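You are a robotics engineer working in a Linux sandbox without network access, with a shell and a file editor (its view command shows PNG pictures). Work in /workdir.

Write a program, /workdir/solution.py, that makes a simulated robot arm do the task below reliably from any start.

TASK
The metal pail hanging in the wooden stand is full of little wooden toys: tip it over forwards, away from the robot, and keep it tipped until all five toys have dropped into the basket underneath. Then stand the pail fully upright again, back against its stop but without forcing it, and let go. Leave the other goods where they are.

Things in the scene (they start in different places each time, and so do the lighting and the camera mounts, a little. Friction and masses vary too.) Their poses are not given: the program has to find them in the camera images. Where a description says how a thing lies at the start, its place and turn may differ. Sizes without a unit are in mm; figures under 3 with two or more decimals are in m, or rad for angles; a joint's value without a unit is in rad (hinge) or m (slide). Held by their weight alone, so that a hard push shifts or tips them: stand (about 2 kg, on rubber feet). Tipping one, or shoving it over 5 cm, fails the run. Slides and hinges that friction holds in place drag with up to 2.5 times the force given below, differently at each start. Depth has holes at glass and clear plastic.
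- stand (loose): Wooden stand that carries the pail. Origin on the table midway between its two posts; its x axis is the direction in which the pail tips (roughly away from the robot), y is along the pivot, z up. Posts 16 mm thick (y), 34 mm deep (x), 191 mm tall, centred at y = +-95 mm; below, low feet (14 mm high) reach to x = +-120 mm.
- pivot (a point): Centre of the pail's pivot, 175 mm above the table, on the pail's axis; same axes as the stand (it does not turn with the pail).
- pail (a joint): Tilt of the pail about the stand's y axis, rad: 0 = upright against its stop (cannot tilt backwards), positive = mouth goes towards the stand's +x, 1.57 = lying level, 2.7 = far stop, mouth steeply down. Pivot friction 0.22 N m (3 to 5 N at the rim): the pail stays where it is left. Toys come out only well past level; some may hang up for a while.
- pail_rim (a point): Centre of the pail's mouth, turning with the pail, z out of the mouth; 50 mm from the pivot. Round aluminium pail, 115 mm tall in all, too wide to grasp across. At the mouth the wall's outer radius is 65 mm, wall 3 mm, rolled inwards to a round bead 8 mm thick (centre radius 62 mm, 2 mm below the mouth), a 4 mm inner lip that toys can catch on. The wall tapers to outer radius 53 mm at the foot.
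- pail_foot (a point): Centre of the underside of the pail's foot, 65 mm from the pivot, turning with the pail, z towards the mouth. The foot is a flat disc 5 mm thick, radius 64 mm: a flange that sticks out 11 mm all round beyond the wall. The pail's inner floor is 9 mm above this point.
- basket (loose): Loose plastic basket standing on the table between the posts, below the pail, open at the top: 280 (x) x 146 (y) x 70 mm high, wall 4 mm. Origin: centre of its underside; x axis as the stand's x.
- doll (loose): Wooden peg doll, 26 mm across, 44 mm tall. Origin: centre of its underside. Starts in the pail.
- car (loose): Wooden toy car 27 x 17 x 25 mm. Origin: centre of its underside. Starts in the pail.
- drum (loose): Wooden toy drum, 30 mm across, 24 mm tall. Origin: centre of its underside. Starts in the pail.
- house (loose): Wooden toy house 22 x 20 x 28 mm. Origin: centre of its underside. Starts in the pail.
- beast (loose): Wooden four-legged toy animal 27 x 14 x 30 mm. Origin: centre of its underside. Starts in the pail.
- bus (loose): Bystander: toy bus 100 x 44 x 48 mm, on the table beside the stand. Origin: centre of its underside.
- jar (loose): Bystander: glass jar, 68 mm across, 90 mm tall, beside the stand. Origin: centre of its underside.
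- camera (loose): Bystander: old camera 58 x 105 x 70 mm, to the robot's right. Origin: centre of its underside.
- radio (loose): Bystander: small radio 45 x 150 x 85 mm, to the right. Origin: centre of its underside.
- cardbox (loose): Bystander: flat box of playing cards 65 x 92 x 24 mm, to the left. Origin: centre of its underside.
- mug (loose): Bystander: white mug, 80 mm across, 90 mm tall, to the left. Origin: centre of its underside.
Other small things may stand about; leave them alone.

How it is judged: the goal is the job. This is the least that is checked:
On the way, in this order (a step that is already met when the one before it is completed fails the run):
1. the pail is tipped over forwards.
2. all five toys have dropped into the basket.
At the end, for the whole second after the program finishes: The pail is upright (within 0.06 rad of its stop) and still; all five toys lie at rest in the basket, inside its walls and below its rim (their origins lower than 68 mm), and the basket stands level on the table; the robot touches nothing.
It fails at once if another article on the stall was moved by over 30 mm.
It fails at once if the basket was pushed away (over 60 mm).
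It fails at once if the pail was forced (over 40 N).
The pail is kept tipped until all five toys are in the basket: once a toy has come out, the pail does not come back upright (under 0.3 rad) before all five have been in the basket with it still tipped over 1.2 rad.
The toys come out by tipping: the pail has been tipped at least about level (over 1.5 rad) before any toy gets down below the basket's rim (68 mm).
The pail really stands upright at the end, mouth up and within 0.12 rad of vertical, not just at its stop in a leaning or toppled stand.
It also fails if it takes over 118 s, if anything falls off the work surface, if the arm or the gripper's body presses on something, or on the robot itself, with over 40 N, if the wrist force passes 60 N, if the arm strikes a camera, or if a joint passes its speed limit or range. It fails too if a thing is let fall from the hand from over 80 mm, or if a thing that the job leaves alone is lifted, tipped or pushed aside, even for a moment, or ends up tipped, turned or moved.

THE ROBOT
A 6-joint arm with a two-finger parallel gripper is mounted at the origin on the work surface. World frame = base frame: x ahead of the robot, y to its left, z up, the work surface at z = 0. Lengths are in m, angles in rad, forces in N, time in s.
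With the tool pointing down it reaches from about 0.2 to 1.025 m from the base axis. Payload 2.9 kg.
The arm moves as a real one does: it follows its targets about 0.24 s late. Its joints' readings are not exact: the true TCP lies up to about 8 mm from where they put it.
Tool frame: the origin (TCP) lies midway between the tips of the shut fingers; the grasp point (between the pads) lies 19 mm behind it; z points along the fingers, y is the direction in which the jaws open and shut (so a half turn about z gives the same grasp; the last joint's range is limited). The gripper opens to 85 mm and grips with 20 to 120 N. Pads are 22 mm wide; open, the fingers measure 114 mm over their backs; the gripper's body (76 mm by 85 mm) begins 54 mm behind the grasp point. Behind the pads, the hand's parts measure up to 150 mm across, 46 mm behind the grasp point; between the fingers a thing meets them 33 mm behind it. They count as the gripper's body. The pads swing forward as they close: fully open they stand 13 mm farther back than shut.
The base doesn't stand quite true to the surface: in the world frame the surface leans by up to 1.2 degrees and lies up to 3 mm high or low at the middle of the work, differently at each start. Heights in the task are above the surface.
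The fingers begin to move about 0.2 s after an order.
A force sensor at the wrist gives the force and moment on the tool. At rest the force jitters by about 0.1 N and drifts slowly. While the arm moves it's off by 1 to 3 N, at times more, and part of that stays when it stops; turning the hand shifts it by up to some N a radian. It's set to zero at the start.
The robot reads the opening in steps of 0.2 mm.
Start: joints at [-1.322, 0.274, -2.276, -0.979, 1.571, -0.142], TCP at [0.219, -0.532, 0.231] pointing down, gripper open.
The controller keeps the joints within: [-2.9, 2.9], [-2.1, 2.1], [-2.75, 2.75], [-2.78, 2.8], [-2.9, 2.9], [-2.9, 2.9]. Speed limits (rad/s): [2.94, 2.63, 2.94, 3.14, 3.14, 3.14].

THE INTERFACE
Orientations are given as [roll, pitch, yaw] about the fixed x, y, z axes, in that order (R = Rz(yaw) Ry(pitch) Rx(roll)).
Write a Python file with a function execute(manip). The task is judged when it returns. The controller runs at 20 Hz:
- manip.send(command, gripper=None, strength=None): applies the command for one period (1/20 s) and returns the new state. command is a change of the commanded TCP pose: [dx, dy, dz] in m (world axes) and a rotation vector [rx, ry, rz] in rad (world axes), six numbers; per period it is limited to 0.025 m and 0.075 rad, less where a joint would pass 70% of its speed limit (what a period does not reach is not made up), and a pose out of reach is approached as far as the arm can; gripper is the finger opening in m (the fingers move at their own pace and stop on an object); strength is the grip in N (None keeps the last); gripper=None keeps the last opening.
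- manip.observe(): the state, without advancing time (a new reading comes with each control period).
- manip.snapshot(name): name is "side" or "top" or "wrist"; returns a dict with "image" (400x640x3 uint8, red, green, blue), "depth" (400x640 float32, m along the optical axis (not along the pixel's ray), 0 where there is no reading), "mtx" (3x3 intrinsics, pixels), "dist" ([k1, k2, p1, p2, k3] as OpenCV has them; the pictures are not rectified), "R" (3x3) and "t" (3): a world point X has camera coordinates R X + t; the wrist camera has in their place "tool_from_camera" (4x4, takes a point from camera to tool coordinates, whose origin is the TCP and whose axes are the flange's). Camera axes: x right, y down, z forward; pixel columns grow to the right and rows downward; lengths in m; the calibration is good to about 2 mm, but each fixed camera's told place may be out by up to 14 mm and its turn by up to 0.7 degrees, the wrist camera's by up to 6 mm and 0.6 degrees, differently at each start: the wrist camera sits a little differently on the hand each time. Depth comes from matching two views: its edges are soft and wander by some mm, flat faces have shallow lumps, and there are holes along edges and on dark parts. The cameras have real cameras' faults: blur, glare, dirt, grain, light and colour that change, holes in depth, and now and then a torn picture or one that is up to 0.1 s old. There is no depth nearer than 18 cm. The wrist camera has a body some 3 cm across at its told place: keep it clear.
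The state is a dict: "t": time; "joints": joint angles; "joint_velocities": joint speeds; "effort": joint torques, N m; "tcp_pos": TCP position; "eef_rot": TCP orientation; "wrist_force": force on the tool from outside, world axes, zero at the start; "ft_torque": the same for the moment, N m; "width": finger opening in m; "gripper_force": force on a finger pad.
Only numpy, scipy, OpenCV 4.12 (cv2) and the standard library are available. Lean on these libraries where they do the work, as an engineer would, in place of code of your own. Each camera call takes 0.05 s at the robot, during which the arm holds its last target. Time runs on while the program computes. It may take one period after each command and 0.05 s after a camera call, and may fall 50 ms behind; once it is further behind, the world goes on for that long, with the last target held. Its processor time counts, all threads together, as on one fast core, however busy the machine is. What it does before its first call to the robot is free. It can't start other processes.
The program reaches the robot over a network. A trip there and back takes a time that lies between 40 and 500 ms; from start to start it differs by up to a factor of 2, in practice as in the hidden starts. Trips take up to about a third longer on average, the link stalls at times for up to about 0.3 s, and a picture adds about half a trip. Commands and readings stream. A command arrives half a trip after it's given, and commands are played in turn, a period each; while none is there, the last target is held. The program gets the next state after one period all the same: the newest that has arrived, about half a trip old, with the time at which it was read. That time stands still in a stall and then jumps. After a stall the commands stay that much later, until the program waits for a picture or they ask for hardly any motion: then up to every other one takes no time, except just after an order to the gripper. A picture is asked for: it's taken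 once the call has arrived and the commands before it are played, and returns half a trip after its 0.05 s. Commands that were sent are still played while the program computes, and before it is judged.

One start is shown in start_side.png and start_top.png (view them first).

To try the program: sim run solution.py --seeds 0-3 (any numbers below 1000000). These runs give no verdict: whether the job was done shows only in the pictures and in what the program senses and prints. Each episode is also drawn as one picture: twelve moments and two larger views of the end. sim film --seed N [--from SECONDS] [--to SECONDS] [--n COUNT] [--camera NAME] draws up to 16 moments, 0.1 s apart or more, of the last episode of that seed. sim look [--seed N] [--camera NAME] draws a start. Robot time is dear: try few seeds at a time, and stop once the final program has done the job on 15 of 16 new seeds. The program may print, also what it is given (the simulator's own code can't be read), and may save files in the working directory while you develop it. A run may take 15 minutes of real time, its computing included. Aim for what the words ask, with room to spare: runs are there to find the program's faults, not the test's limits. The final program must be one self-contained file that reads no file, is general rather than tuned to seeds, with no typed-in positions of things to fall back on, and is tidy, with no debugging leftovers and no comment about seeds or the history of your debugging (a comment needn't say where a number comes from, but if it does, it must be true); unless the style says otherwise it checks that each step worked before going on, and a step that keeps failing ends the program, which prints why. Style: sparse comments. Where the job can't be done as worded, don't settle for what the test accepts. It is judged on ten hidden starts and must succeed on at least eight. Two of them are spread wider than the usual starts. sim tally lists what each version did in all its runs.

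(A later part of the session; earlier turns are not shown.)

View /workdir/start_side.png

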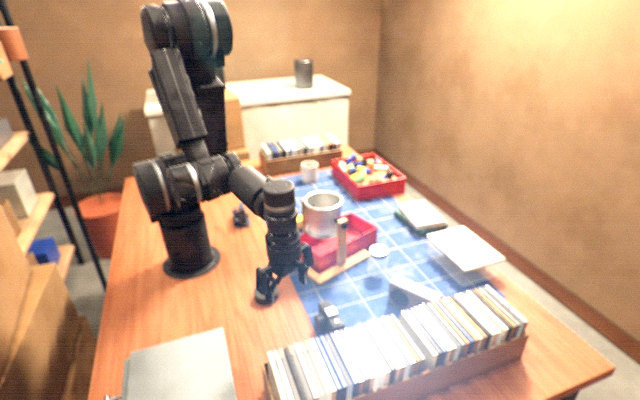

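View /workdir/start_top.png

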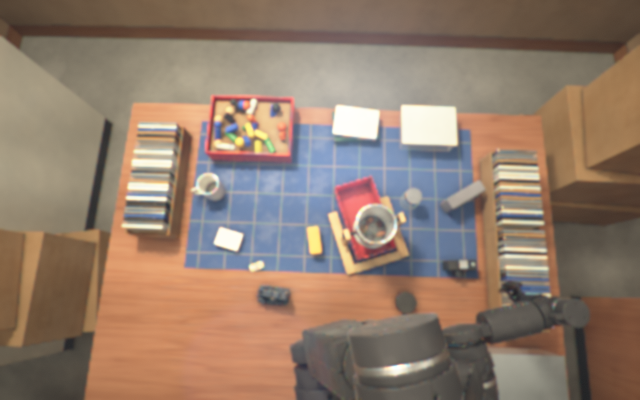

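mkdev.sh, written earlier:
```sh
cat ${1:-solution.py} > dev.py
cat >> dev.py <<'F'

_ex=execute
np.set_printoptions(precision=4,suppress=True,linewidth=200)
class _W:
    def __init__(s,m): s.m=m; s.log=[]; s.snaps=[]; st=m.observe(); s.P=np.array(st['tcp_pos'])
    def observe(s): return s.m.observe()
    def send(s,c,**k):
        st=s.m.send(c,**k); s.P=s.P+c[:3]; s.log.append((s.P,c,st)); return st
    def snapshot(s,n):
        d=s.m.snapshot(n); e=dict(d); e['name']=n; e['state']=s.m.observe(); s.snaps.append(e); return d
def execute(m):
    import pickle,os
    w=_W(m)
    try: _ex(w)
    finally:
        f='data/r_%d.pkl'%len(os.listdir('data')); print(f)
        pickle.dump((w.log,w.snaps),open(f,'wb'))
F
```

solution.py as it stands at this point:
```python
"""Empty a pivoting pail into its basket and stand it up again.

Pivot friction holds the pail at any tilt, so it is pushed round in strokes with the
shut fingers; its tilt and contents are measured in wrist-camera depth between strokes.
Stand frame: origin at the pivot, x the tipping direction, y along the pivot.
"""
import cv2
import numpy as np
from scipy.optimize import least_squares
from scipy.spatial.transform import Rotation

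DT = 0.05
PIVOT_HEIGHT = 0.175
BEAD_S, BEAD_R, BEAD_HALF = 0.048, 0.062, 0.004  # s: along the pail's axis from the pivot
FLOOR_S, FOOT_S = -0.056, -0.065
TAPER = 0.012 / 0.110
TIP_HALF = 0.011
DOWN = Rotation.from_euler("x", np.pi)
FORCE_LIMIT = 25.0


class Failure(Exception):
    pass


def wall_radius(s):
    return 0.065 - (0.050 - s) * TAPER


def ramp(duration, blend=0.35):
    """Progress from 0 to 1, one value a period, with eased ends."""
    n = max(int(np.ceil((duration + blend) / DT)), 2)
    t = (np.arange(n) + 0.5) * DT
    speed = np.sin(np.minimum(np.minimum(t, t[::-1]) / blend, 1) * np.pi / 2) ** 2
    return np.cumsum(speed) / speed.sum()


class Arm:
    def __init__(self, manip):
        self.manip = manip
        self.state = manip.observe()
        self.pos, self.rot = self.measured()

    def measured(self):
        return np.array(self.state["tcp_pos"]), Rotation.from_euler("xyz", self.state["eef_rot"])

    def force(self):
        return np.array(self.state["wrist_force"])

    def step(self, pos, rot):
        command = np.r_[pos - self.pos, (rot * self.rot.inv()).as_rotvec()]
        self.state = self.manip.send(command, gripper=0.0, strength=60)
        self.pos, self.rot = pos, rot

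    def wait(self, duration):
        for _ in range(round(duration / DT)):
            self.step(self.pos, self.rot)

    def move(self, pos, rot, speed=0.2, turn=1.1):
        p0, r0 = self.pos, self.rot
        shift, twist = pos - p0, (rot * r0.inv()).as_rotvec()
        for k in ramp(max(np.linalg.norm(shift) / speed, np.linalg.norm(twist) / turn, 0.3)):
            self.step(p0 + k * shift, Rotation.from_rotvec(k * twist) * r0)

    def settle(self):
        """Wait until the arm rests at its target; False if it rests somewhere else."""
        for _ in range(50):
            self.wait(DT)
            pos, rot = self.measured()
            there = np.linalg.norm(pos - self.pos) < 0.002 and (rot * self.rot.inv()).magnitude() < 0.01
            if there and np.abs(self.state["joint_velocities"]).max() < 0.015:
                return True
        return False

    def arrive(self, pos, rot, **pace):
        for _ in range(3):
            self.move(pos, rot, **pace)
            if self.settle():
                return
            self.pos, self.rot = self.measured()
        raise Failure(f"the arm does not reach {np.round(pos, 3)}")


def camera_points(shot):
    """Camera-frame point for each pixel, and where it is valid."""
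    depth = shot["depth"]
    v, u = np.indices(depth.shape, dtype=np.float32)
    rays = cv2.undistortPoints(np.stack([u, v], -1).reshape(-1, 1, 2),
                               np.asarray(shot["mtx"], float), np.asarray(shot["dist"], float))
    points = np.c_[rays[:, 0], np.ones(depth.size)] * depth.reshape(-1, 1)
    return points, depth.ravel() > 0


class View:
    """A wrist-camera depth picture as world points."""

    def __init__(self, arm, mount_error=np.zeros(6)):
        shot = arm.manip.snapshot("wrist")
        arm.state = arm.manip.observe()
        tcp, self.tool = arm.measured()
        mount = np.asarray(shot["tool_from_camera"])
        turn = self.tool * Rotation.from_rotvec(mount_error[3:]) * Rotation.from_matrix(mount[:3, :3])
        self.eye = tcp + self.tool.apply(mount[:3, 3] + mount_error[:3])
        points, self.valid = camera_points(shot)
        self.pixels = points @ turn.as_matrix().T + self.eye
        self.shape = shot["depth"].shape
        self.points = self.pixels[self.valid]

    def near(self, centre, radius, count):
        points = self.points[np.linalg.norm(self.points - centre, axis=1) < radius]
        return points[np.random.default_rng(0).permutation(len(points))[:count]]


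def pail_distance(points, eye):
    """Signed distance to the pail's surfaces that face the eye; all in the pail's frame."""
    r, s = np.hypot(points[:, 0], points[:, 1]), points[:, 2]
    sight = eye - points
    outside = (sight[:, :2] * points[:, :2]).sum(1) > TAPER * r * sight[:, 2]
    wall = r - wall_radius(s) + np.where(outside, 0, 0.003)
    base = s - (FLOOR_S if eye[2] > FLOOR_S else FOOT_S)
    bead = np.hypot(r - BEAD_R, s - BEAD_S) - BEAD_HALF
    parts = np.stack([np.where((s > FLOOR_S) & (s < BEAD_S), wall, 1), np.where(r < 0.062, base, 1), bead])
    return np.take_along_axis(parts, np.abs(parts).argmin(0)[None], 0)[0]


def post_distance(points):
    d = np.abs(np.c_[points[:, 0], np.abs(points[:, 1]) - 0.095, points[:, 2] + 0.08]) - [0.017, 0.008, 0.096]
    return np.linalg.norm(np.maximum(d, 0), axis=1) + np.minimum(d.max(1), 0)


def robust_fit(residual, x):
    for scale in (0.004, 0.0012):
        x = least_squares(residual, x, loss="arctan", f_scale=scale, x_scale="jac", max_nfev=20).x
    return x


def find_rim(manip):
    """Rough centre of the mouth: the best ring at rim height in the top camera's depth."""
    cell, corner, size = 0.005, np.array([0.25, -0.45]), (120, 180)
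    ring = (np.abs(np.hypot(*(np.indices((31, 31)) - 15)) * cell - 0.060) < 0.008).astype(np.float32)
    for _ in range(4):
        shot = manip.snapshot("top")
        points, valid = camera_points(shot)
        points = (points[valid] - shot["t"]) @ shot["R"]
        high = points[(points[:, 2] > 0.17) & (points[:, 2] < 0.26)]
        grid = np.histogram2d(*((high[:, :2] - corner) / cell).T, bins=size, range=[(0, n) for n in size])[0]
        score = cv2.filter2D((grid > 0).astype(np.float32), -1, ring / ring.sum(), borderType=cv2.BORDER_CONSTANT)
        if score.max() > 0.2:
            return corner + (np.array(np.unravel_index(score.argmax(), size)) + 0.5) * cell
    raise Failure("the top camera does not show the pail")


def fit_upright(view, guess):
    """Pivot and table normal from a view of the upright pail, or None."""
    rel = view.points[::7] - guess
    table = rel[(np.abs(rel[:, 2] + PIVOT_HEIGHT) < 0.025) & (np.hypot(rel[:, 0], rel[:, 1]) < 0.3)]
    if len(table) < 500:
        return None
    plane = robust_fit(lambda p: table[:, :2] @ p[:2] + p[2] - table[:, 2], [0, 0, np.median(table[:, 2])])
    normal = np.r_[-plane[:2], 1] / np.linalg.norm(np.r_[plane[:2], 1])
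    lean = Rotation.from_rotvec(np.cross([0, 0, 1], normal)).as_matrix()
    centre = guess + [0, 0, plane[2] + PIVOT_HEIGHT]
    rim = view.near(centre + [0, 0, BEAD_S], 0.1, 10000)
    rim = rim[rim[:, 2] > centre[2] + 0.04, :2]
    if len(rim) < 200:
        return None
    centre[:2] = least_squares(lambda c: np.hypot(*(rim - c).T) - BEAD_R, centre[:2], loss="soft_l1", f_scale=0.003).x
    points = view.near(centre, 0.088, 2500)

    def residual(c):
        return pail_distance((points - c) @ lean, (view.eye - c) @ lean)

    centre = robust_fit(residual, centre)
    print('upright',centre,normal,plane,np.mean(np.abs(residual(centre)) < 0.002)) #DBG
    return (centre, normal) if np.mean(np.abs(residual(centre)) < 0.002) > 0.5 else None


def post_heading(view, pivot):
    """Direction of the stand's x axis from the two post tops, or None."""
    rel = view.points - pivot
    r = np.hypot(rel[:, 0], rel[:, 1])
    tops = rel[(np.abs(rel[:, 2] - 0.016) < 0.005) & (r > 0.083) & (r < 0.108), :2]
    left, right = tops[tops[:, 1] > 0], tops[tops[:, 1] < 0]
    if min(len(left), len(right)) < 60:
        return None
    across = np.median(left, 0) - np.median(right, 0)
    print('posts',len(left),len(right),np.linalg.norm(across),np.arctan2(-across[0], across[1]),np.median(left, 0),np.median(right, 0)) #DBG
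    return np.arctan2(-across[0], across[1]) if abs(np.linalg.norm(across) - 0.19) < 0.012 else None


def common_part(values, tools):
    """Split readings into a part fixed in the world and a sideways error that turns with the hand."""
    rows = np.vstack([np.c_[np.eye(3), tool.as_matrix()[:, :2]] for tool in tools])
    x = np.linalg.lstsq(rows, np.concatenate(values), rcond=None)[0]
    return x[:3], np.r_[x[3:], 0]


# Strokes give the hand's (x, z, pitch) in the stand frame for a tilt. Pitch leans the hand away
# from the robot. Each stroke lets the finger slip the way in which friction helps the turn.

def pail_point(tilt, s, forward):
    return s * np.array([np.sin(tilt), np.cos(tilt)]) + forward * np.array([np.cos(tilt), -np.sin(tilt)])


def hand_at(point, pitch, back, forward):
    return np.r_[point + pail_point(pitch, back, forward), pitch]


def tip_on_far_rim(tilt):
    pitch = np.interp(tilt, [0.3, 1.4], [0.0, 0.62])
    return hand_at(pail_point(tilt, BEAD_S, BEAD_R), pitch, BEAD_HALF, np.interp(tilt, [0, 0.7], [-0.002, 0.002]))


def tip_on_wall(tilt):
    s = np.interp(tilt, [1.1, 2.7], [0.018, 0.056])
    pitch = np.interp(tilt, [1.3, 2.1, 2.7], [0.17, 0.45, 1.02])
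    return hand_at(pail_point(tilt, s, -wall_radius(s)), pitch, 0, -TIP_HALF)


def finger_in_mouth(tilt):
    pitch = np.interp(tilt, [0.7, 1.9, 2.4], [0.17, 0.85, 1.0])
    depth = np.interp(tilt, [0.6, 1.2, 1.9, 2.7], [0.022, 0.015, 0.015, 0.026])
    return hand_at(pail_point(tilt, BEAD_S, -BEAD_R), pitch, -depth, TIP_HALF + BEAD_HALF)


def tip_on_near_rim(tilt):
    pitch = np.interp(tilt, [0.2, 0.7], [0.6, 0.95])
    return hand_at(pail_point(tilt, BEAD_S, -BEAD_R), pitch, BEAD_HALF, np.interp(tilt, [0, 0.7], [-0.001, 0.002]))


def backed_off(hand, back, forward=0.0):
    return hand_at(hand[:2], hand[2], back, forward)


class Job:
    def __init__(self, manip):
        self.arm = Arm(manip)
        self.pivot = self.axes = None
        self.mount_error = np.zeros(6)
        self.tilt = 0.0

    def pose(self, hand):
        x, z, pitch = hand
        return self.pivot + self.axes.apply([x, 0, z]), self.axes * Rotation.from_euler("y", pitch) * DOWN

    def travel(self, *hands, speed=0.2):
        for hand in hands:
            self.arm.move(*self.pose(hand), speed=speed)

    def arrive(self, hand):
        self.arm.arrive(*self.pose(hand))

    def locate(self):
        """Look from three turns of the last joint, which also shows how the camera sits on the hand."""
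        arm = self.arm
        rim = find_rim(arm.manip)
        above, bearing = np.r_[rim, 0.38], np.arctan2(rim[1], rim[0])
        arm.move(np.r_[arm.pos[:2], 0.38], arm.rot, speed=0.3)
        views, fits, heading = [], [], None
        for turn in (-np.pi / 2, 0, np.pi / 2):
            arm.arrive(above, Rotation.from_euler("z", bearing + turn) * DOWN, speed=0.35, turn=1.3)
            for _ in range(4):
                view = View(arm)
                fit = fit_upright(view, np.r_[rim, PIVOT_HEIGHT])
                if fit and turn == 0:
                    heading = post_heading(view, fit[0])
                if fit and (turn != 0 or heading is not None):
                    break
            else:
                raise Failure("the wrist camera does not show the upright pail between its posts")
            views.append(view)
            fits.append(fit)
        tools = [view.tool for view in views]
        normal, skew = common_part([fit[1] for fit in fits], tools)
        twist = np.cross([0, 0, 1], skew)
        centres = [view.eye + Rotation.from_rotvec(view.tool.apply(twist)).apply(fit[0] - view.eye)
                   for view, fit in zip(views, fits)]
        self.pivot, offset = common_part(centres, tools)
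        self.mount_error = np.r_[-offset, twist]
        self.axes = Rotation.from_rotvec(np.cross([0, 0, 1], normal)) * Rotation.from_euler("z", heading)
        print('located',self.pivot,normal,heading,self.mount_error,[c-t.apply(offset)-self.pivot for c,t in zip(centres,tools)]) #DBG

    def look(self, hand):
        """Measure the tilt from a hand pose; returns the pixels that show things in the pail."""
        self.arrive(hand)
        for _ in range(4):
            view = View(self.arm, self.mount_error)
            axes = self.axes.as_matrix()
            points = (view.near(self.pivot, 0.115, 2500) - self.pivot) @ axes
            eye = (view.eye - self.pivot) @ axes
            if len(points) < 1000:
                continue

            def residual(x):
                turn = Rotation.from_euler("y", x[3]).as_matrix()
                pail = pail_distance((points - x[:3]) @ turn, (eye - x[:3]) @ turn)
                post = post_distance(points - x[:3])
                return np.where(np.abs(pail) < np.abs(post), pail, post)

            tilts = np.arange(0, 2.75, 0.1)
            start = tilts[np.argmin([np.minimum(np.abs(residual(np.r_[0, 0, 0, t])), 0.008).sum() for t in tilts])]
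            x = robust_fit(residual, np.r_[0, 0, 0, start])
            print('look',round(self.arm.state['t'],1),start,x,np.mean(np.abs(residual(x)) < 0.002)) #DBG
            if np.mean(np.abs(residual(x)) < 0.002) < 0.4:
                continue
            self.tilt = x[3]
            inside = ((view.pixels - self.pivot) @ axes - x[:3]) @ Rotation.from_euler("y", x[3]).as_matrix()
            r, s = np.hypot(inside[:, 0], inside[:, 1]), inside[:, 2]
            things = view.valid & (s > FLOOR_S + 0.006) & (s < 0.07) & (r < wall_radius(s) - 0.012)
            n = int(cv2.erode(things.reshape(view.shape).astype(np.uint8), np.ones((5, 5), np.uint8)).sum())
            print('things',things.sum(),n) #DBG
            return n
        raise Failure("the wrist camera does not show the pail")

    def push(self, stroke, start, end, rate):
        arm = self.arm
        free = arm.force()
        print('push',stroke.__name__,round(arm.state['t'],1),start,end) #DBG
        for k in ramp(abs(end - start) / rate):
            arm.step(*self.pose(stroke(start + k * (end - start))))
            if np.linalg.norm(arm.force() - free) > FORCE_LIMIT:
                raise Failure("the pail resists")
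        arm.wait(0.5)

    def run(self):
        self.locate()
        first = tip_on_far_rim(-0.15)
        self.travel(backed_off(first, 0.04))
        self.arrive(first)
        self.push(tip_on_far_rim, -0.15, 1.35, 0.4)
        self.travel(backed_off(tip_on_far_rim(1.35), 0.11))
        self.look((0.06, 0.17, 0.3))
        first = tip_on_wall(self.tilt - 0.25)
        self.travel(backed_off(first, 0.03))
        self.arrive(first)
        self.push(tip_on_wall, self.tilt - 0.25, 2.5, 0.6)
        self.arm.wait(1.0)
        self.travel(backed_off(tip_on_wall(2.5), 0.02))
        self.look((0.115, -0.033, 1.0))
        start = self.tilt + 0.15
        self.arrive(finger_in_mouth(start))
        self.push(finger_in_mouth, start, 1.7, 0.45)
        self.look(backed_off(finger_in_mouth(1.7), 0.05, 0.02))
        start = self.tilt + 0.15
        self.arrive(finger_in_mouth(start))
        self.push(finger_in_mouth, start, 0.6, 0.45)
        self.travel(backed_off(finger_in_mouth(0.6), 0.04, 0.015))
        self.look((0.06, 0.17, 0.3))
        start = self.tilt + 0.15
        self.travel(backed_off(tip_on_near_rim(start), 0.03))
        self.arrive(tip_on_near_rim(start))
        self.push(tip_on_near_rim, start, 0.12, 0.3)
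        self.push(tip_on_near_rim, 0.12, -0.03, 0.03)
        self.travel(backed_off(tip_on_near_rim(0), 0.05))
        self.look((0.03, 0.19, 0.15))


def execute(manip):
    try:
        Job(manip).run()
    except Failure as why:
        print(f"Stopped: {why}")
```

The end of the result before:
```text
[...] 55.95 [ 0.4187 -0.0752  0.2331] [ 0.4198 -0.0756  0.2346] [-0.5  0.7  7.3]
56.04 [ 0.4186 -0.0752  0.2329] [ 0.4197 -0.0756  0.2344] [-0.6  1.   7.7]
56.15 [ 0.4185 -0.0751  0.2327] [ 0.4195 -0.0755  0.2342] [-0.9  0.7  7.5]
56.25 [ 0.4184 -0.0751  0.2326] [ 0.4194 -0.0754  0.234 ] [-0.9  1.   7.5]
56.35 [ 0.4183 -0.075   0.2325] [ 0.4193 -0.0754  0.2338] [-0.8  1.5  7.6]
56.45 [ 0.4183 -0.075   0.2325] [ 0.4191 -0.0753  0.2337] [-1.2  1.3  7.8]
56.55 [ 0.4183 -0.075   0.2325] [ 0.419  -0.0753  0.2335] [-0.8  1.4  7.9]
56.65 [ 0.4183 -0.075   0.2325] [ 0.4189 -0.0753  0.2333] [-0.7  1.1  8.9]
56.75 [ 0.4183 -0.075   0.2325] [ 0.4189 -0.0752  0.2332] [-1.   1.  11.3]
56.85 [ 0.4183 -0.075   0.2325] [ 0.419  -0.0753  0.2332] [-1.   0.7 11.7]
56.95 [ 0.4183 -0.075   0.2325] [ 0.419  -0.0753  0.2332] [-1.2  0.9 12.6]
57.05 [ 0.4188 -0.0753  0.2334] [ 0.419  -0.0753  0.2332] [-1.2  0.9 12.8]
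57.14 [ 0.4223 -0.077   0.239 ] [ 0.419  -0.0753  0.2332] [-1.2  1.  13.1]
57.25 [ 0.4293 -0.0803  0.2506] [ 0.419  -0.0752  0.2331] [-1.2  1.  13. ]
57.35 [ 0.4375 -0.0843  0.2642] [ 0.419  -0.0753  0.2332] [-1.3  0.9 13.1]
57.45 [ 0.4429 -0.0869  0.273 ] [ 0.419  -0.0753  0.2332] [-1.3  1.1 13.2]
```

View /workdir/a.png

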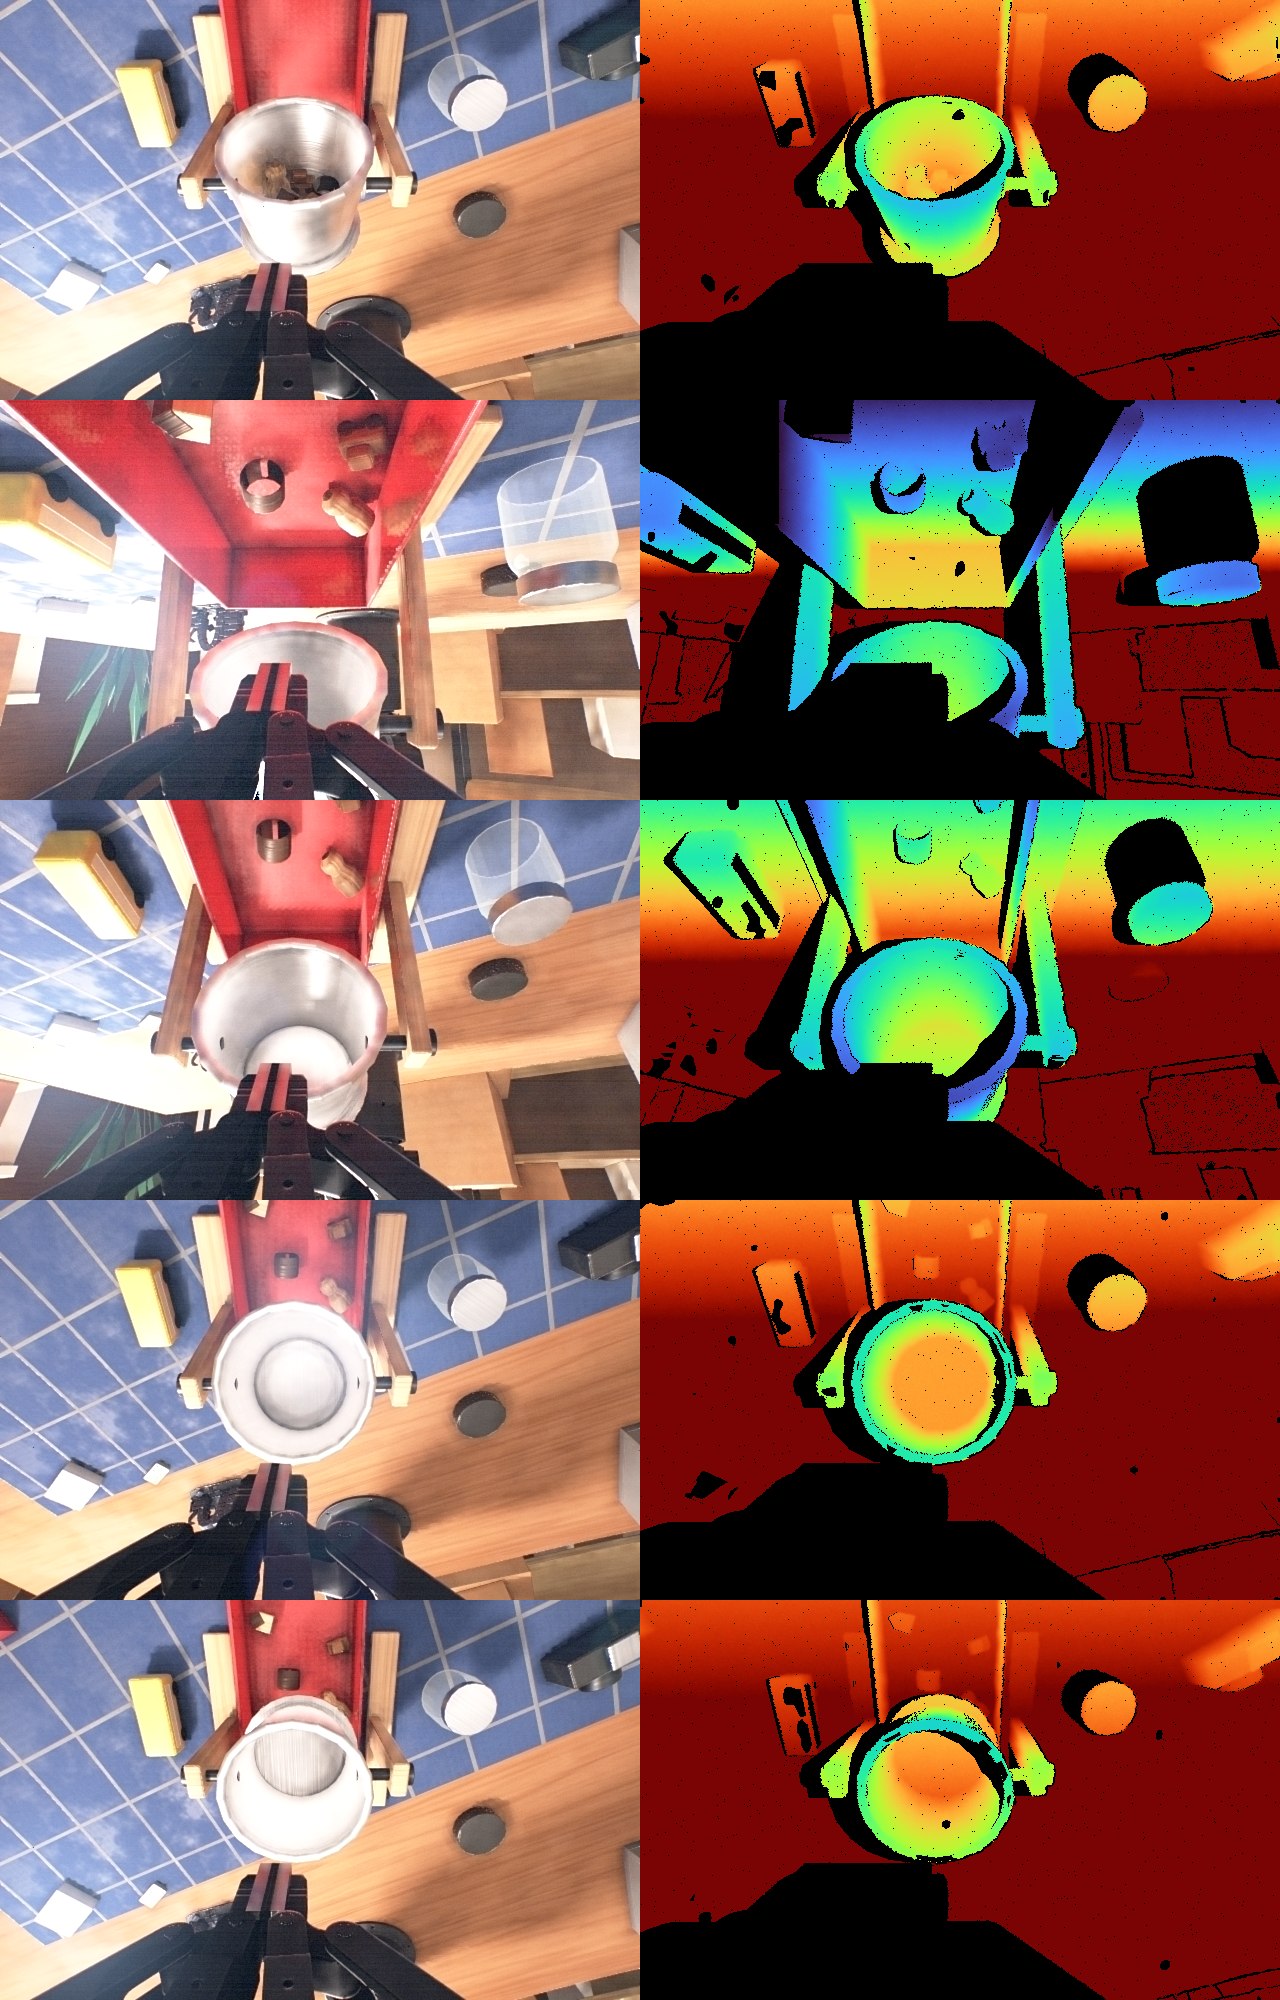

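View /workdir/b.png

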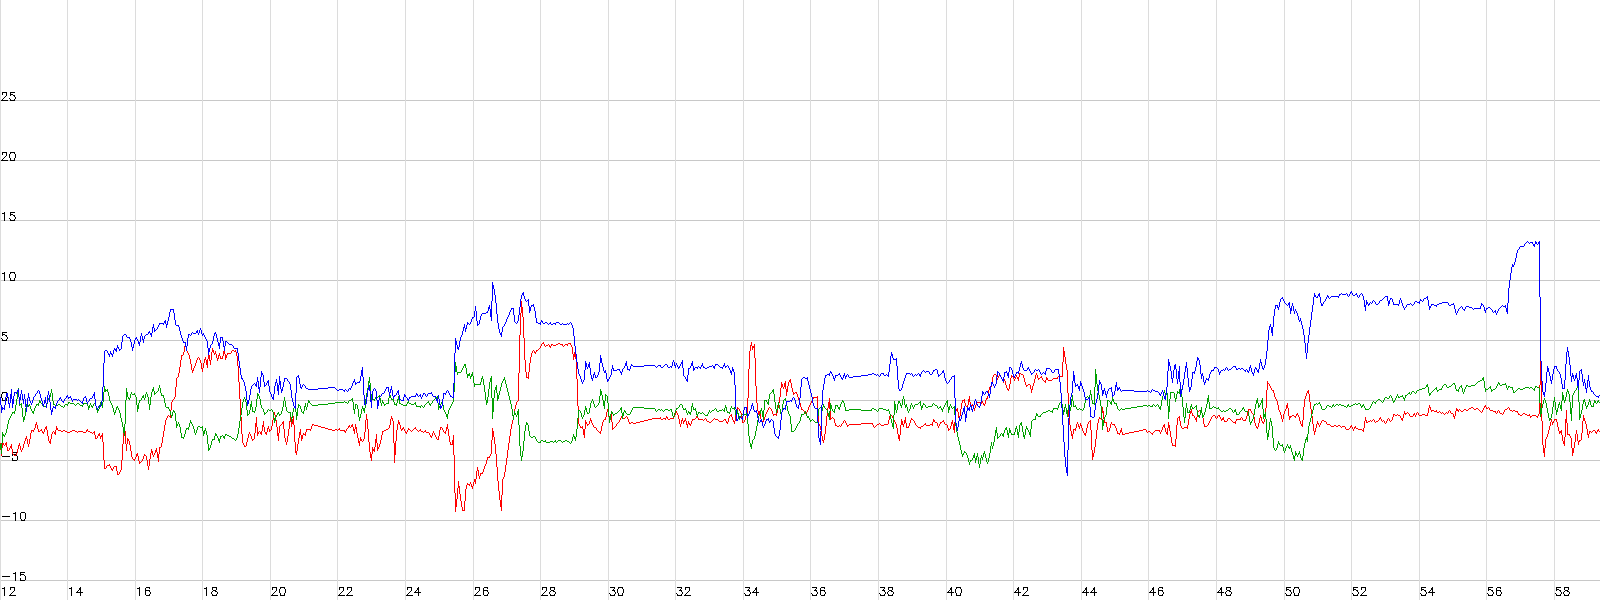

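```bash
cd /workdir; python3 - <<'E'
s=open('solution.py').read()
a=s.index('    def push(self, stroke'); 
s=s[:a]+'''    def push(self, stroke, end, rate):
        """Bring the fingers to the pail and turn it to the tilt `end`, or until it resists."""
        arm = self.arm
        lead = LEAD * np.sign(end - self.tilt)
        start = self.tilt - lead
        self.travel(backed_off(stroke(start), 0.04))
        self.arrive(stroke(start))
        free = arm.force()
        print('push',stroke.__name__,round(arm.state['t'],1),round(start,3),end) #DBG
        for k in ramp(abs(end - start) / rate):
            tilt = start + k * (end - start)
            arm.step(*self.pose(stroke(tilt)))
            if np.linalg.norm(arm.force() - free) > FORCE_LIMIT:
                print(f"The pail resists at {tilt:.2f} rad")
                for j in ramp(0.3, blend=0.1):
                    arm.step(*self.pose(stroke(tilt - j * (lead + np.sign(lead) * rate * 0.8))))
                self.travel(backed_off(stroke(tilt - lead), 0.06))
                return False
        arm.settle()
        return True

    def turn(self, stroke, end, rate, viewpoint):
        """One stroke and a look; where the fingertip left the pail shows the fingers' true reach."""
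        if not self.push(stroke, end, rate):
            return self.look(viewpoint)
        last = self.arm.pos
        self.travel(*way_out(stroke, end))
        things = self.look(viewpoint)
        if stroke is not finger_in_mouth and abs(self.tilt - end) < MISS:
            expected, rot = self.pose(stroke(self.tilt))
            self.overreach = np.clip(self.overreach + (last - expected) @ rot.apply([0, 0, 1]), -0.01, 0.01)
            print('overreach',self.overreach) #DBG
        return things

    def bring(self, stroke, end, rate, viewpoint):
        for _ in range(3):
            if self.arm.state["t"] > TIME_LIMIT:
                raise Failure("out of time")
            things = self.turn(stroke, end, rate, viewpoint)
            if abs(self.tilt - end) < MISS:
                return things
        raise Failure(f"the pail stays at {self.tilt:.2f} rad instead of {end:.2f}")

    def empty(self):
        while True:
            self.bring(tip_on_far_rim, 1.35, 0.5, ABOVE)
            toys = self.bring(tip_on_wall, 2.5, 0.6, IN_FRONT)
            if toys:
                toys = self.bring(tip_on_wall, 2.65, 0.3, IN_FRONT)
            if not toys and not self.bring(finger_in_mouth, 1.7, 0.55, INTO_MOUTH):
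                return
            print("A toy hangs in the pail: rocking it back for another run at the lip")
            self.bring(finger_in_mouth, 0.8, 0.55, ABOVE)

    def seat(self):
        """Creep onto the stop until the force rises above the pivot's friction."""
        arm = self.arm
        tilt = min(0.04, self.tilt - 0.01)
        if self.push(tip_on_near_rim, tilt, 0.2):
            along = arm.rot.apply([0, 0, -1])
            forces = [arm.force() @ along] * 3
            while tilt > -0.06 and min(forces[-2:]) < np.median(forces) + 3.0:
                tilt -= 0.01 * DT
                arm.step(*self.pose(tip_on_near_rim(tilt)))
                forces.append(arm.force() @ along)
            print('seat',tilt,np.median(forces),forces[-1]) #DBG
            self.travel(*way_out(tip_on_near_rim, tilt))
        self.look(ABOVE)

    def stand_up(self):
        self.bring(finger_in_mouth, 0.6, 0.55, ABOVE)
        self.bring(tip_on_near_rim, 0.18, 0.4, ABOVE)
        for _ in range(3):
            self.seat()
            if self.tilt < 0.03:
                return
        raise Failure(f"the pail stays {self.tilt:.2f} rad from its stop")


def execute(manip):
    job = Job(manip)
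    try:
        job.locate()
        job.empty()
        job.stand_up()
        print(f"Done: the pail is empty and stands at {job.tilt:.3f} rad")
    except Failure as why:
        print(f"Stopped: {why}")
'''
s=s.replace('''FORCE_LIMIT = 25.0
''','''FORCE_LIMIT = 22.0
TIME_LIMIT = 105.0
LEAD = 0.18  # a stroke starts this far, in rad, before the pail
MISS = 0.17  # how far, in rad, a stroke may leave the pail from its goal

# Hand poses to look from: (x, z, pitch) in the stand frame.
ABOVE = (0.09, 0.17, 0.3)
IN_FRONT = (0.112, -0.015, 1.0)
INTO_MOUTH = (0.11, 0.07, 0.75)
''')
s=s.replace('''class Job:''','''def way_out(stroke, tilt):
    hand = stroke(tilt)
    if stroke is finger_in_mouth:
        return [backed_off(hand, 0.045, 0.02)]
    return [backed_off(hand, 0.11 if stroke is tip_on_far_rim else 0.025)]


class Job:''')
s=s.replace('''        self.tilt = 0.0
''','''        self.overreach = 0.0  # how much further along the fingers the hand must go than the camera says
        self.tilt = 0.0
''')
s=s.replace('''        return self.pivot + self.axes.apply([x, 0, z]), self.axes * Rotation.from_euler("y", pitch) * DOWN
''','''        rot = self.axes * Rotation.from_euler("y", pitch) * DOWN
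        return self.pivot + self.axes.apply([x, 0, z]) + rot.apply([0, 0, self.overreach]), rot
''')
s=s.replace('''            self.tilt = x[3]
            inside = ((view.pixels - self.pivot) @ axes - x[:3]) @''','''            self.pivot, self.tilt = self.pivot + axes @ x[:3], x[3]
            inside = (view.pixels - self.pivot) @ axes @''')
s=s.replace("            return n\n","            return n > 20\n")
open('solution.py','w').write(s)
E
cat > clear.py <<'E'
import numpy as np, solution as S
def pailpts(t):
    P=[S.pail_point(t,s,g*S.wall_radius(s)) for s in np.linspace(-.06,.05,40) for g in(1,-1)]
    P+=[S.pail_point(t,s,r) for s in(-.065,-.06) for r in np.linspace(-.064,.064,40)]
    P+=[S.pail_point(t,.048+.004*np.sin(a),g*.062+.004*np.cos(a)) for a in np.linspace(0,6.28,16) for g in(1,-1)]
    return np.array(P)
def clr(h,t,body=False):
    d=pailpts(t)-np.array(h[:2]); b=d@[np.sin(h[2]),np.cos(h[2])]; e=d@[np.cos(h[2]),-np.sin(h[2])]
    out=[]
    for b0,b1,e0,e1 in [(0,.04,-.011,.011),(.04,.073,-.02,.02),(.073,.25,-.042,.042),(.12,.16,0,.10)][1 if body else 0:]:
        q=np.c_[np.maximum(b0-b,b-b1),np.maximum(e0-e,e-e1)]; out.append((np.linalg.norm(np.maximum(q,0),axis=1)+np.minimum(q.max(1),0)).min())
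    return min(out)
def path(hs,t): 
    return [round(1000*min(clr(np.array(a)*(1-k)+np.array(b)*k,t) for k in np.linspace(0,1,30))) for a,b in zip(hs,hs[1:])]
def case(fr,st,t0,t1,vp):
    s=t0-S.LEAD*np.sign(t1-t0)
    w=S.way_out(st,t1)
    print(st.__name__,t0,t1,'in',path([fr,S.backed_off(st(s),.04),st(s)],t0),'tip',[round(1000*clr(st(t),t),1) for t in np.linspace(t0,t1,6)],'body',round(1000*min(clr(st(t),t,True) for t in np.linspace(t0,t1,9))),'out',path(w+[vp],t1))
case((0,.205,0),S.tip_on_far_rim,0,1.35,S.ABOVE)
case(S.ABOVE,S.tip_on_far_rim,.8,1.35,S.ABOVE)
for t in(1.2,1.35,1.5): case(S.ABOVE,S.tip_on_wall,t,2.5,S.IN_FRONT)
for t in(1.4,1.8,2.2,2.35,2.6): case(S.IN_FRONT,S.tip_on_wall,t,2.65,S.IN_FRONT)
case(S.INTO_MOUTH,S.tip_on_wall,1.7,2.6,S.IN_FRONT)
for t in(2.35,2.5,2.68): case(S.IN_FRONT,S.finger_in_mouth,t,1.7,S.INTO_MOUTH)
case(S.INTO_MOUTH,S.finger_in_mouth,1.7,.6,S.ABOVE)
case(S.INTO_MOUTH,S.finger_in_mouth,2.4,1.7,S.INTO_MOUTH)
case(S.ABOVE,S.finger_in_mouth,1.5,.6,S.ABOVE)
case(S.ABOVE,S.tip_on_near_rim,.7,.18,S.ABOVE)
case(S.ABOVE,S.tip_on_near_rim,.18,0,S.ABOVE)
E
python3 clear.py
```

```text
tip_on_far_rim 0 1.35 in [50, 10] tip [np.float64(0.0), np.float64(0.1), np.float64(0.0), np.float64(0.0), np.float64(0.0), np.float64(0.1)] body 40 out [70]
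tip_on_far_rim 0.8 1.35 in [54, 14] tip [np.float64(0.0), np.float64(0.0), np.float64(0.0), np.float64(0.0), np.float64(0.1), np.float64(0.1)] body 40 out [70]
tip_on_wall 1.2 2.5 in [35, 3] tip [np.float64(0.9), np.float64(0.8), np.float64(0.3), np.float64(0.0), np.float64(0.0), np.float64(-1.2)] body 26 out [18]
tip_on_wall 1.35 2.5 in [39, 4] tip [np.float64(0.6), np.float64(0.7), np.float64(0.4), np.float64(0.1), np.float64(-0.1), np.float64(-1.2)] body 29 out [18]
tip_on_wall 1.5 2.5 in [42, 5] tip [np.float64(0.0), np.float64(0.6), np.float64(0.2), np.float64(0.0), np.float64(-0.7), np.float64(-1.2)] body 32 out [18]
tip_on_wall 1.4 2.65 in [-9, 4] tip [np.float64(0.2), np.float64(0.3), np.float64(0.2), np.float64(0.0), np.float64(-1.2), np.float64(-1.2)] body 30 out [24]
tip_on_wall 1.8 2.65 in [0, 6] tip [np.float64(0.3), np.float64(0.1), np.float64(0.0), np.float64(-0.7), np.float64(-1.2), np.float64(-1.2)] body 36 out [24]
tip_on_wall 2.2 2.65 in [11, 5] tip [np.float64(0.1), np.float64(-0.5), np.float64(-1.1), np.float64(-1.2), np.float64(-1.2), np.float64(-1.2)] body 39 out [24]
tip_on_wall 2.35 2.65 in [16, 5] tip [np.float64(-0.7), np.float64(-1.2), np.float64(-1.2), np.float64(-1.2), np.float64(-1.2), np.float64(-1.2)] body 39 out [24]
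tip_on_wall 2.6 2.65 in [24, 5] tip [np.float64(-1.2), np.float64(-1.2), np.float64(-1.2), np.float64(-1.2), np.float64(-1.2), np.float64(-1.2)] body 39 out [24]
tip_on_wall 1.7 2.6 in [30, 5] tip [np.float64(0.6), np.float64(0.1), np.float64(0.1), np.float64(0.0), np.float64(-1.2), np.float64(-1.2)] body 35 out [22]
finger_in_mouth 2.35 1.7 in [15, 8] tip [np.float64(0.0), np.float64(0.0), np.float64(0.0), np.float64(0.1), np.float64(0.1), np.float64(0.0)] body 15 out [34]
finger_in_mouth 2.5 1.7 in [12, 4] tip [np.float64(0.1), np.float64(0.0), np.float64(0.0), np.float64(0.0), np.float64(0.1), np.float64(0.0)] body 13 out [34]
finger_in_mouth 2.68 1.7 in [10, 2] tip [np.float64(0.0), np.float64(0.1), np.float64(0.0), np.float64(0.0), np.float64(0.1), np.float64(0.0)] body 10 out [34]
finger_in_mouth 1.7 0.6 in [26, 14] tip [np.float64(0.0), np.float64(0.0), np.float64(0.0), np.float64(0.1), np.float64(0.1), np.float64(0.0)] body 14 out [29]
finger_in_mouth 2.4 1.7 in [12, 7] tip [np.float64(0.0), np.float64(0.0), np.float64(0.0), np.float64(0.0), np.float64(0.1), np.float64(0.0)] body 14 out [34]
finger_in_mouth 1.5 0.6 in [27, 14] tip [np.float64(0.0), np.float64(0.0), np.float64(0.0), np.float64(0.1), np.float64(0.0), np.float64(0.0)] body 14 out [29]
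tip_on_near_rim 0.7 0.18 in [52, 12] tip [np.float64(0.0), np.float64(0.0), np.float64(0.0), np.float64(0.0), np.float64(0.0), np.float64(0.0)] body 40 out [25]
tip_on_near_rim 0.18 0 in [54, 14] tip [np.float64(0.0), np.float64(0.0), np.float64(0.1), np.float64(0.1), np.float64(0.1), np.float64(0.0)] body 40 out [25]
```

```bash
cd /workdir; python3 - <<'E'
s=open('solution.py').read()
s=s.replace('''        lead = LEAD * np.sign(end - self.tilt)
        start = self.tilt - lead
''','''        sense = SENSE[stroke]
        start = self.tilt - sense * LEAD
        if self.viewpoint == IN_FRONT and self.tilt < 2.3:
            self.travel(INTO_MOUTH)
''')
s=s.replace('''                for j in ramp(0.3, blend=0.1):
                    arm.step(*self.pose(stroke(tilt - j * (lead + np.sign(lead) * rate * 0.8))))
                self.travel(backed_off(stroke(tilt - lead), 0.06))
''','''                clear = tilt - sense * min(LEAD + rate * 0.7, abs(tilt - start))
                for j in ramp(0.3, blend=0.1):
                    arm.step(*self.pose(stroke(tilt + j * (clear - tilt))))
                self.travel(*way_out(stroke, clear))
''')
s=s.replace('''        last = self.arm.pos
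''','''        last, before = self.arm.pos, self.tilt
''')
s=s.replace("abs(self.tilt - end) < MISS:\n            expected","abs(self.tilt - before) > 0.05 and abs(self.tilt - end) < 2 * MISS:\n            expected")
s=s.replace("if abs(self.tilt - end) < MISS:","if SENSE[stroke] * (end - self.tilt) < MISS:")
s=s.replace("            if toys:\n","            if toys and self.tilt < 2.62:\n")
s=s.replace("LEAD = 0.18","LEAD = 0.2").replace("MISS = 0.17","MISS = 0.15")
s=s.replace('''def backed_off(''','''SENSE = {tip_on_far_rim: 1, tip_on_wall: 1, finger_in_mouth: -1, tip_on_near_rim: -1}


def backed_off(''')
s=s.replace("self.pivot = self.axes = None","self.pivot = self.axes = self.viewpoint = None")
s=s.replace('''        self.arrive(hand)
        for _''','''        self.arrive(hand)
        self.viewpoint = hand
        for _''')
s=s.replace('''def way_out(stroke, tilt):
    hand = stroke(tilt)
    if stroke is finger_in_mouth:
        return [backed_off(hand, 0.045, 0.02)]
    return [backed_off(hand, 0.11 if stroke is tip_on_far_rim else 0.025)]''','''def way_out(stroke, tilt):
    hand = stroke(tilt)
    if stroke is finger_in_mouth:
        return backed_off(hand, 0.045, 0.02)
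    return backed_off(hand, 0.11 if stroke is tip_on_far_rim else 0.025)''').replace("*way_out","way_out")
s=s.replace('''    def travel(self, *hands, speed=0.2):
        for hand in hands:
            self.arm.move(*self.pose(hand), speed=speed)''','''    def travel(self, hand):
        self.arm.move(*self.pose(hand))''')
open('solution.py','w').write(s)
E
sh mkdev.sh; sim run dev.py --seeds 10-13 | grep -v -e upright
```

```text
seed 10: ran (83.06 s, 0.72 s of it while the program computed)
  peaks (forces smoothed over 0.04 s; joint_speed as a share of its limit): {'wrist_N': 15.75, 'joint_speed': 0.4}
  printed:
    posts 653 534 0.18902977937995075 -0.315088478944645 [0.0303 0.0895] [-0.0283 -0.0902]
    located [ 0.5925 -0.1522  0.1773] [0.0019 0.0004 1.    ] -0.315088478944645 [ 0.0044  0.0035 -0.     -0.0047 -0.0008  0.    ] [array([-0.0001,  0.0001,  0.0001]), array([0.0002, 0.    , 0.    ]), array([-0.0001, -0.0001, -0.0001])]
    push tip_on_far_rim 15.8 -0.2 1.35
    look 25.4 1.3 [-0.0009  0.0002 -0.0011  1.3272] 0.8424
    things 1145 507
    overreach 0.0004190847620799791
    push tip_on_wall 28.0 1.127 2.5
    look 36.6 2.6 [-0.0031  0.0004 -0.0007  2.5014] 0.9592
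    things 0 0
    overreach -0.002386332074053568
    push finger_in_mouth 39.0 2.701 1.7
    look 45.2 1.7000000000000002 [ 0.0013 -0.0002  0.0001  1.6791] 0.952
    things 0 0
    push finger_in_mouth 47.6 1.879 0.6
    look 56.3 0.6000000000000001 [ 0.0017 -0.0003  0.0004  0.5617] 0.9688
    things 0 0
    push tip_on_near_rim 59.0 0.762 0.18
    look 66.8 0.2 [0.0002 0.0001 0.0001 0.1817] 0.91
    things 25 0
    overreach -0.002060347482867315
    push tip_on_near_rim 69.5 0.382 0.04
    seat -0.016500000000000042 7.547855916658216 10.939111503551212
    look 81.3 0.0 [ 0.     -0.0002 -0.0006  0.007 ] 0.8936
    things 36 0
    Done: the pail is empty and stands at 0.007 rad
    data/r_5.pkl
seed 11: ran (77.56 s, 0.73 s of it while the program computed)
  peaks (forces smoothed over 0.04 s; joint_speed as a share of its limit): {'wrist_N': 12.86, 'joint_speed': 0.4}
  printed:
    posts 587 601 0.18900647106275692 -0.42548534357557405 [0.0392 0.0859] [-0.0388 -0.0862]
    located [ 0.4719 -0.1157  0.1776] [-0.0201  0.015   0.9996] -0.42548534357557405 [ 0.0047 -0.0003 -0.      0.0086  0.0004 -0.    ] [array([0.    , 0.0001, 0.0001]), array([ 0.    , -0.0001,  0.0001]), array([-0.0001,  0.    , -0.0002])]
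    push tip_on_far_rim 15.8 -0.2 1.35
    look 25.5 1.3 [-0.0002  0.0001 -0.0012  1.302 ] 0.8464
    things 1200 561
    overreach 0.002691546172814095
    push tip_on_wall 28.2 1.102 2.5
    look 35.1 2.6 [-0.0019  0.0004 -0.0016  2.5333] 0.96
    things 0 0
    overreach -0.0012749746186506367
    push finger_in_mouth 37.5 2.733 1.7
    look 43.6 1.7000000000000002 [ 0.0009 -0.0003  0.0006  1.69  ] 0.9588
    things 0 0
    push finger_in_mouth 45.9 1.89 0.6
    look 52.9 0.6000000000000001 [0.0011 0.0003 0.0008 0.5708] 0.9708
    things 0 0
    push tip_on_near_rim 55.5 0.771 0.18
    look 61.8 0.2 [ 0.     -0.001   0.0001  0.1811] 0.906
    things 24 0
    overreach -0.0010988905001090474
    push tip_on_near_rim 64.5 0.381 0.04
    seat -0.012000000000000038 4.128819540388084 7.529444820237297
    look 75.9 0.0 [-0.      0.0006 -0.      0.0015] 0.9004
    things 28 0
    Done: the pail is empty and stands at 0.001 rad
    data/r_2.pkl
seed 12: ran (71.82 s, 0.76 s of it while the program computed)
  peaks (forces smoothed over 0.04 s; joint_speed as a share of its limit): {'wrist_N': 12.35, 'joint_speed': 0.4}
  printed:
    posts 726 510 0.1883985303567363 -0.29300091560209246 [0.0276 0.0903] [-0.0268 -0.0901]
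    located [0.4413 0.1402 0.1839] [-0.0292  0.0112  0.9995] -0.29300091560209246 [-0.0018  0.0002 -0.     -0.0044 -0.0008  0.    ] [array([-0.    , -0.0001,  0.0001]), array([-0.    ,  0.0001,  0.    ]), array([ 0.0001, -0.    , -0.0002])]
    push tip_on_far_rim 15.2 -0.2 1.35
    look 24.3 1.3 [ 0.0007 -0.0002 -0.0014  1.2465] 0.838
    things 1414 499
    overreach 0.0073423094007168226
    push tip_on_wall 26.9 1.046 2.5
    look 33.3 2.5 [ 0.0012 -0.0003 -0.0037  2.5219] 0.9564
    things 0 0
    overreach 0.004759160580486257
    push finger_in_mouth 35.4 2.722 1.7
    look 40.9 1.7000000000000002 [0.     0.0001 0.0015 1.7095] 0.9552
    things 0 0
    push finger_in_mouth 43.0 1.909 0.6
    look 49.4 0.6000000000000001 [-0.001   0.0001  0.002   0.611 ] 0.966
    things 0 0
    push tip_on_near_rim 51.8 0.811 0.18
    look 57.5 0.2 [ 0.0001 -0.     -0.0002  0.1702] 0.9104
    things 19 0
    overreach 0.0039018826239676594
    push tip_on_near_rim 60.0 0.37 0.04
    seat -0.0065000000000000335 3.944126082471451 7.508125651870181
    look 70.2 0.0 [-0.      0.      0.0002  0.0035] 0.896
    things 48 0
    Done: the pail is empty and stands at 0.003 rad
    data/r_3.pkl
seed 13: ran (80.7 s, 0.79 s of it while the program computed)
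  peaks (forces smoothed over 0.04 s; joint_speed as a share of its limit): {'wrist_N': 17.71, 'joint_speed': 0.4}
  printed:
    posts 531 623 0.18798081262078012 0.4239615450005444 [-0.0373  0.0857] [ 0.04   -0.0856]
    located [ 0.4692 -0.0205  0.1852] [-0.003  -0.0002  1.    ] 0.4239615450005444 [ 0.0007 -0.002  -0.      0.0058 -0.0068  0.    ] [array([0.    , 0.    , 0.0001]), array([ 0.    , -0.    , -0.0001]), array([-0.,  0., -0.])]
    push tip_on_far_rim 15.7 -0.2 1.35
    look 25.4 1.3 [ 0.0017  0.0003 -0.0011  1.2528] 0.818
    things 1576 755
    overreach 0.007615975268037183
    push tip_on_wall 28.1 1.053 2.5
    look 35.1 2.5 [ 0.0017  0.0013 -0.0037  2.5249] 0.9472
    things 0 0
    overreach 0.0053207396818599016
    push finger_in_mouth 37.4 2.725 1.7
    look 43.7 1.7000000000000002 [-0.0001 -0.0006  0.0017  1.699 ] 0.9624
    things 0 0
    push finger_in_mouth 46.0 1.899 0.6
    look 53.1 0.6000000000000001 [-0.0018 -0.0007  0.0021  0.616 ] 0.966
    things 0 0
    push tip_on_near_rim 55.7 0.816 0.18
    look 63.6 0.2 [ 0.0003  0.0001 -0.0001  0.1636] 0.9084
    things 28 0
    overreach 0.004142383176420276
    push tip_on_near_rim 66.4 0.364 0.04
    seat -0.02400000000000005 8.01629190504519 11.89297704929905
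    look 79.0 0.0 [-0.0002  0.      0.0001  0.0026] 0.8936
    things 34 0
    Done: the pail is empty and stands at 0.003 rad
    data/r_4.pkl
seed 10 drawn, picture: /workdir/pics/film_6_10.png
seed 11 drawn, picture: /workdir/pics/film_6_11.png
seed 12 drawn, picture: /workdir/pics/film_6_12.png
seed 13 drawn, picture: /workdir/pics/film_6_13.png
4 run
```

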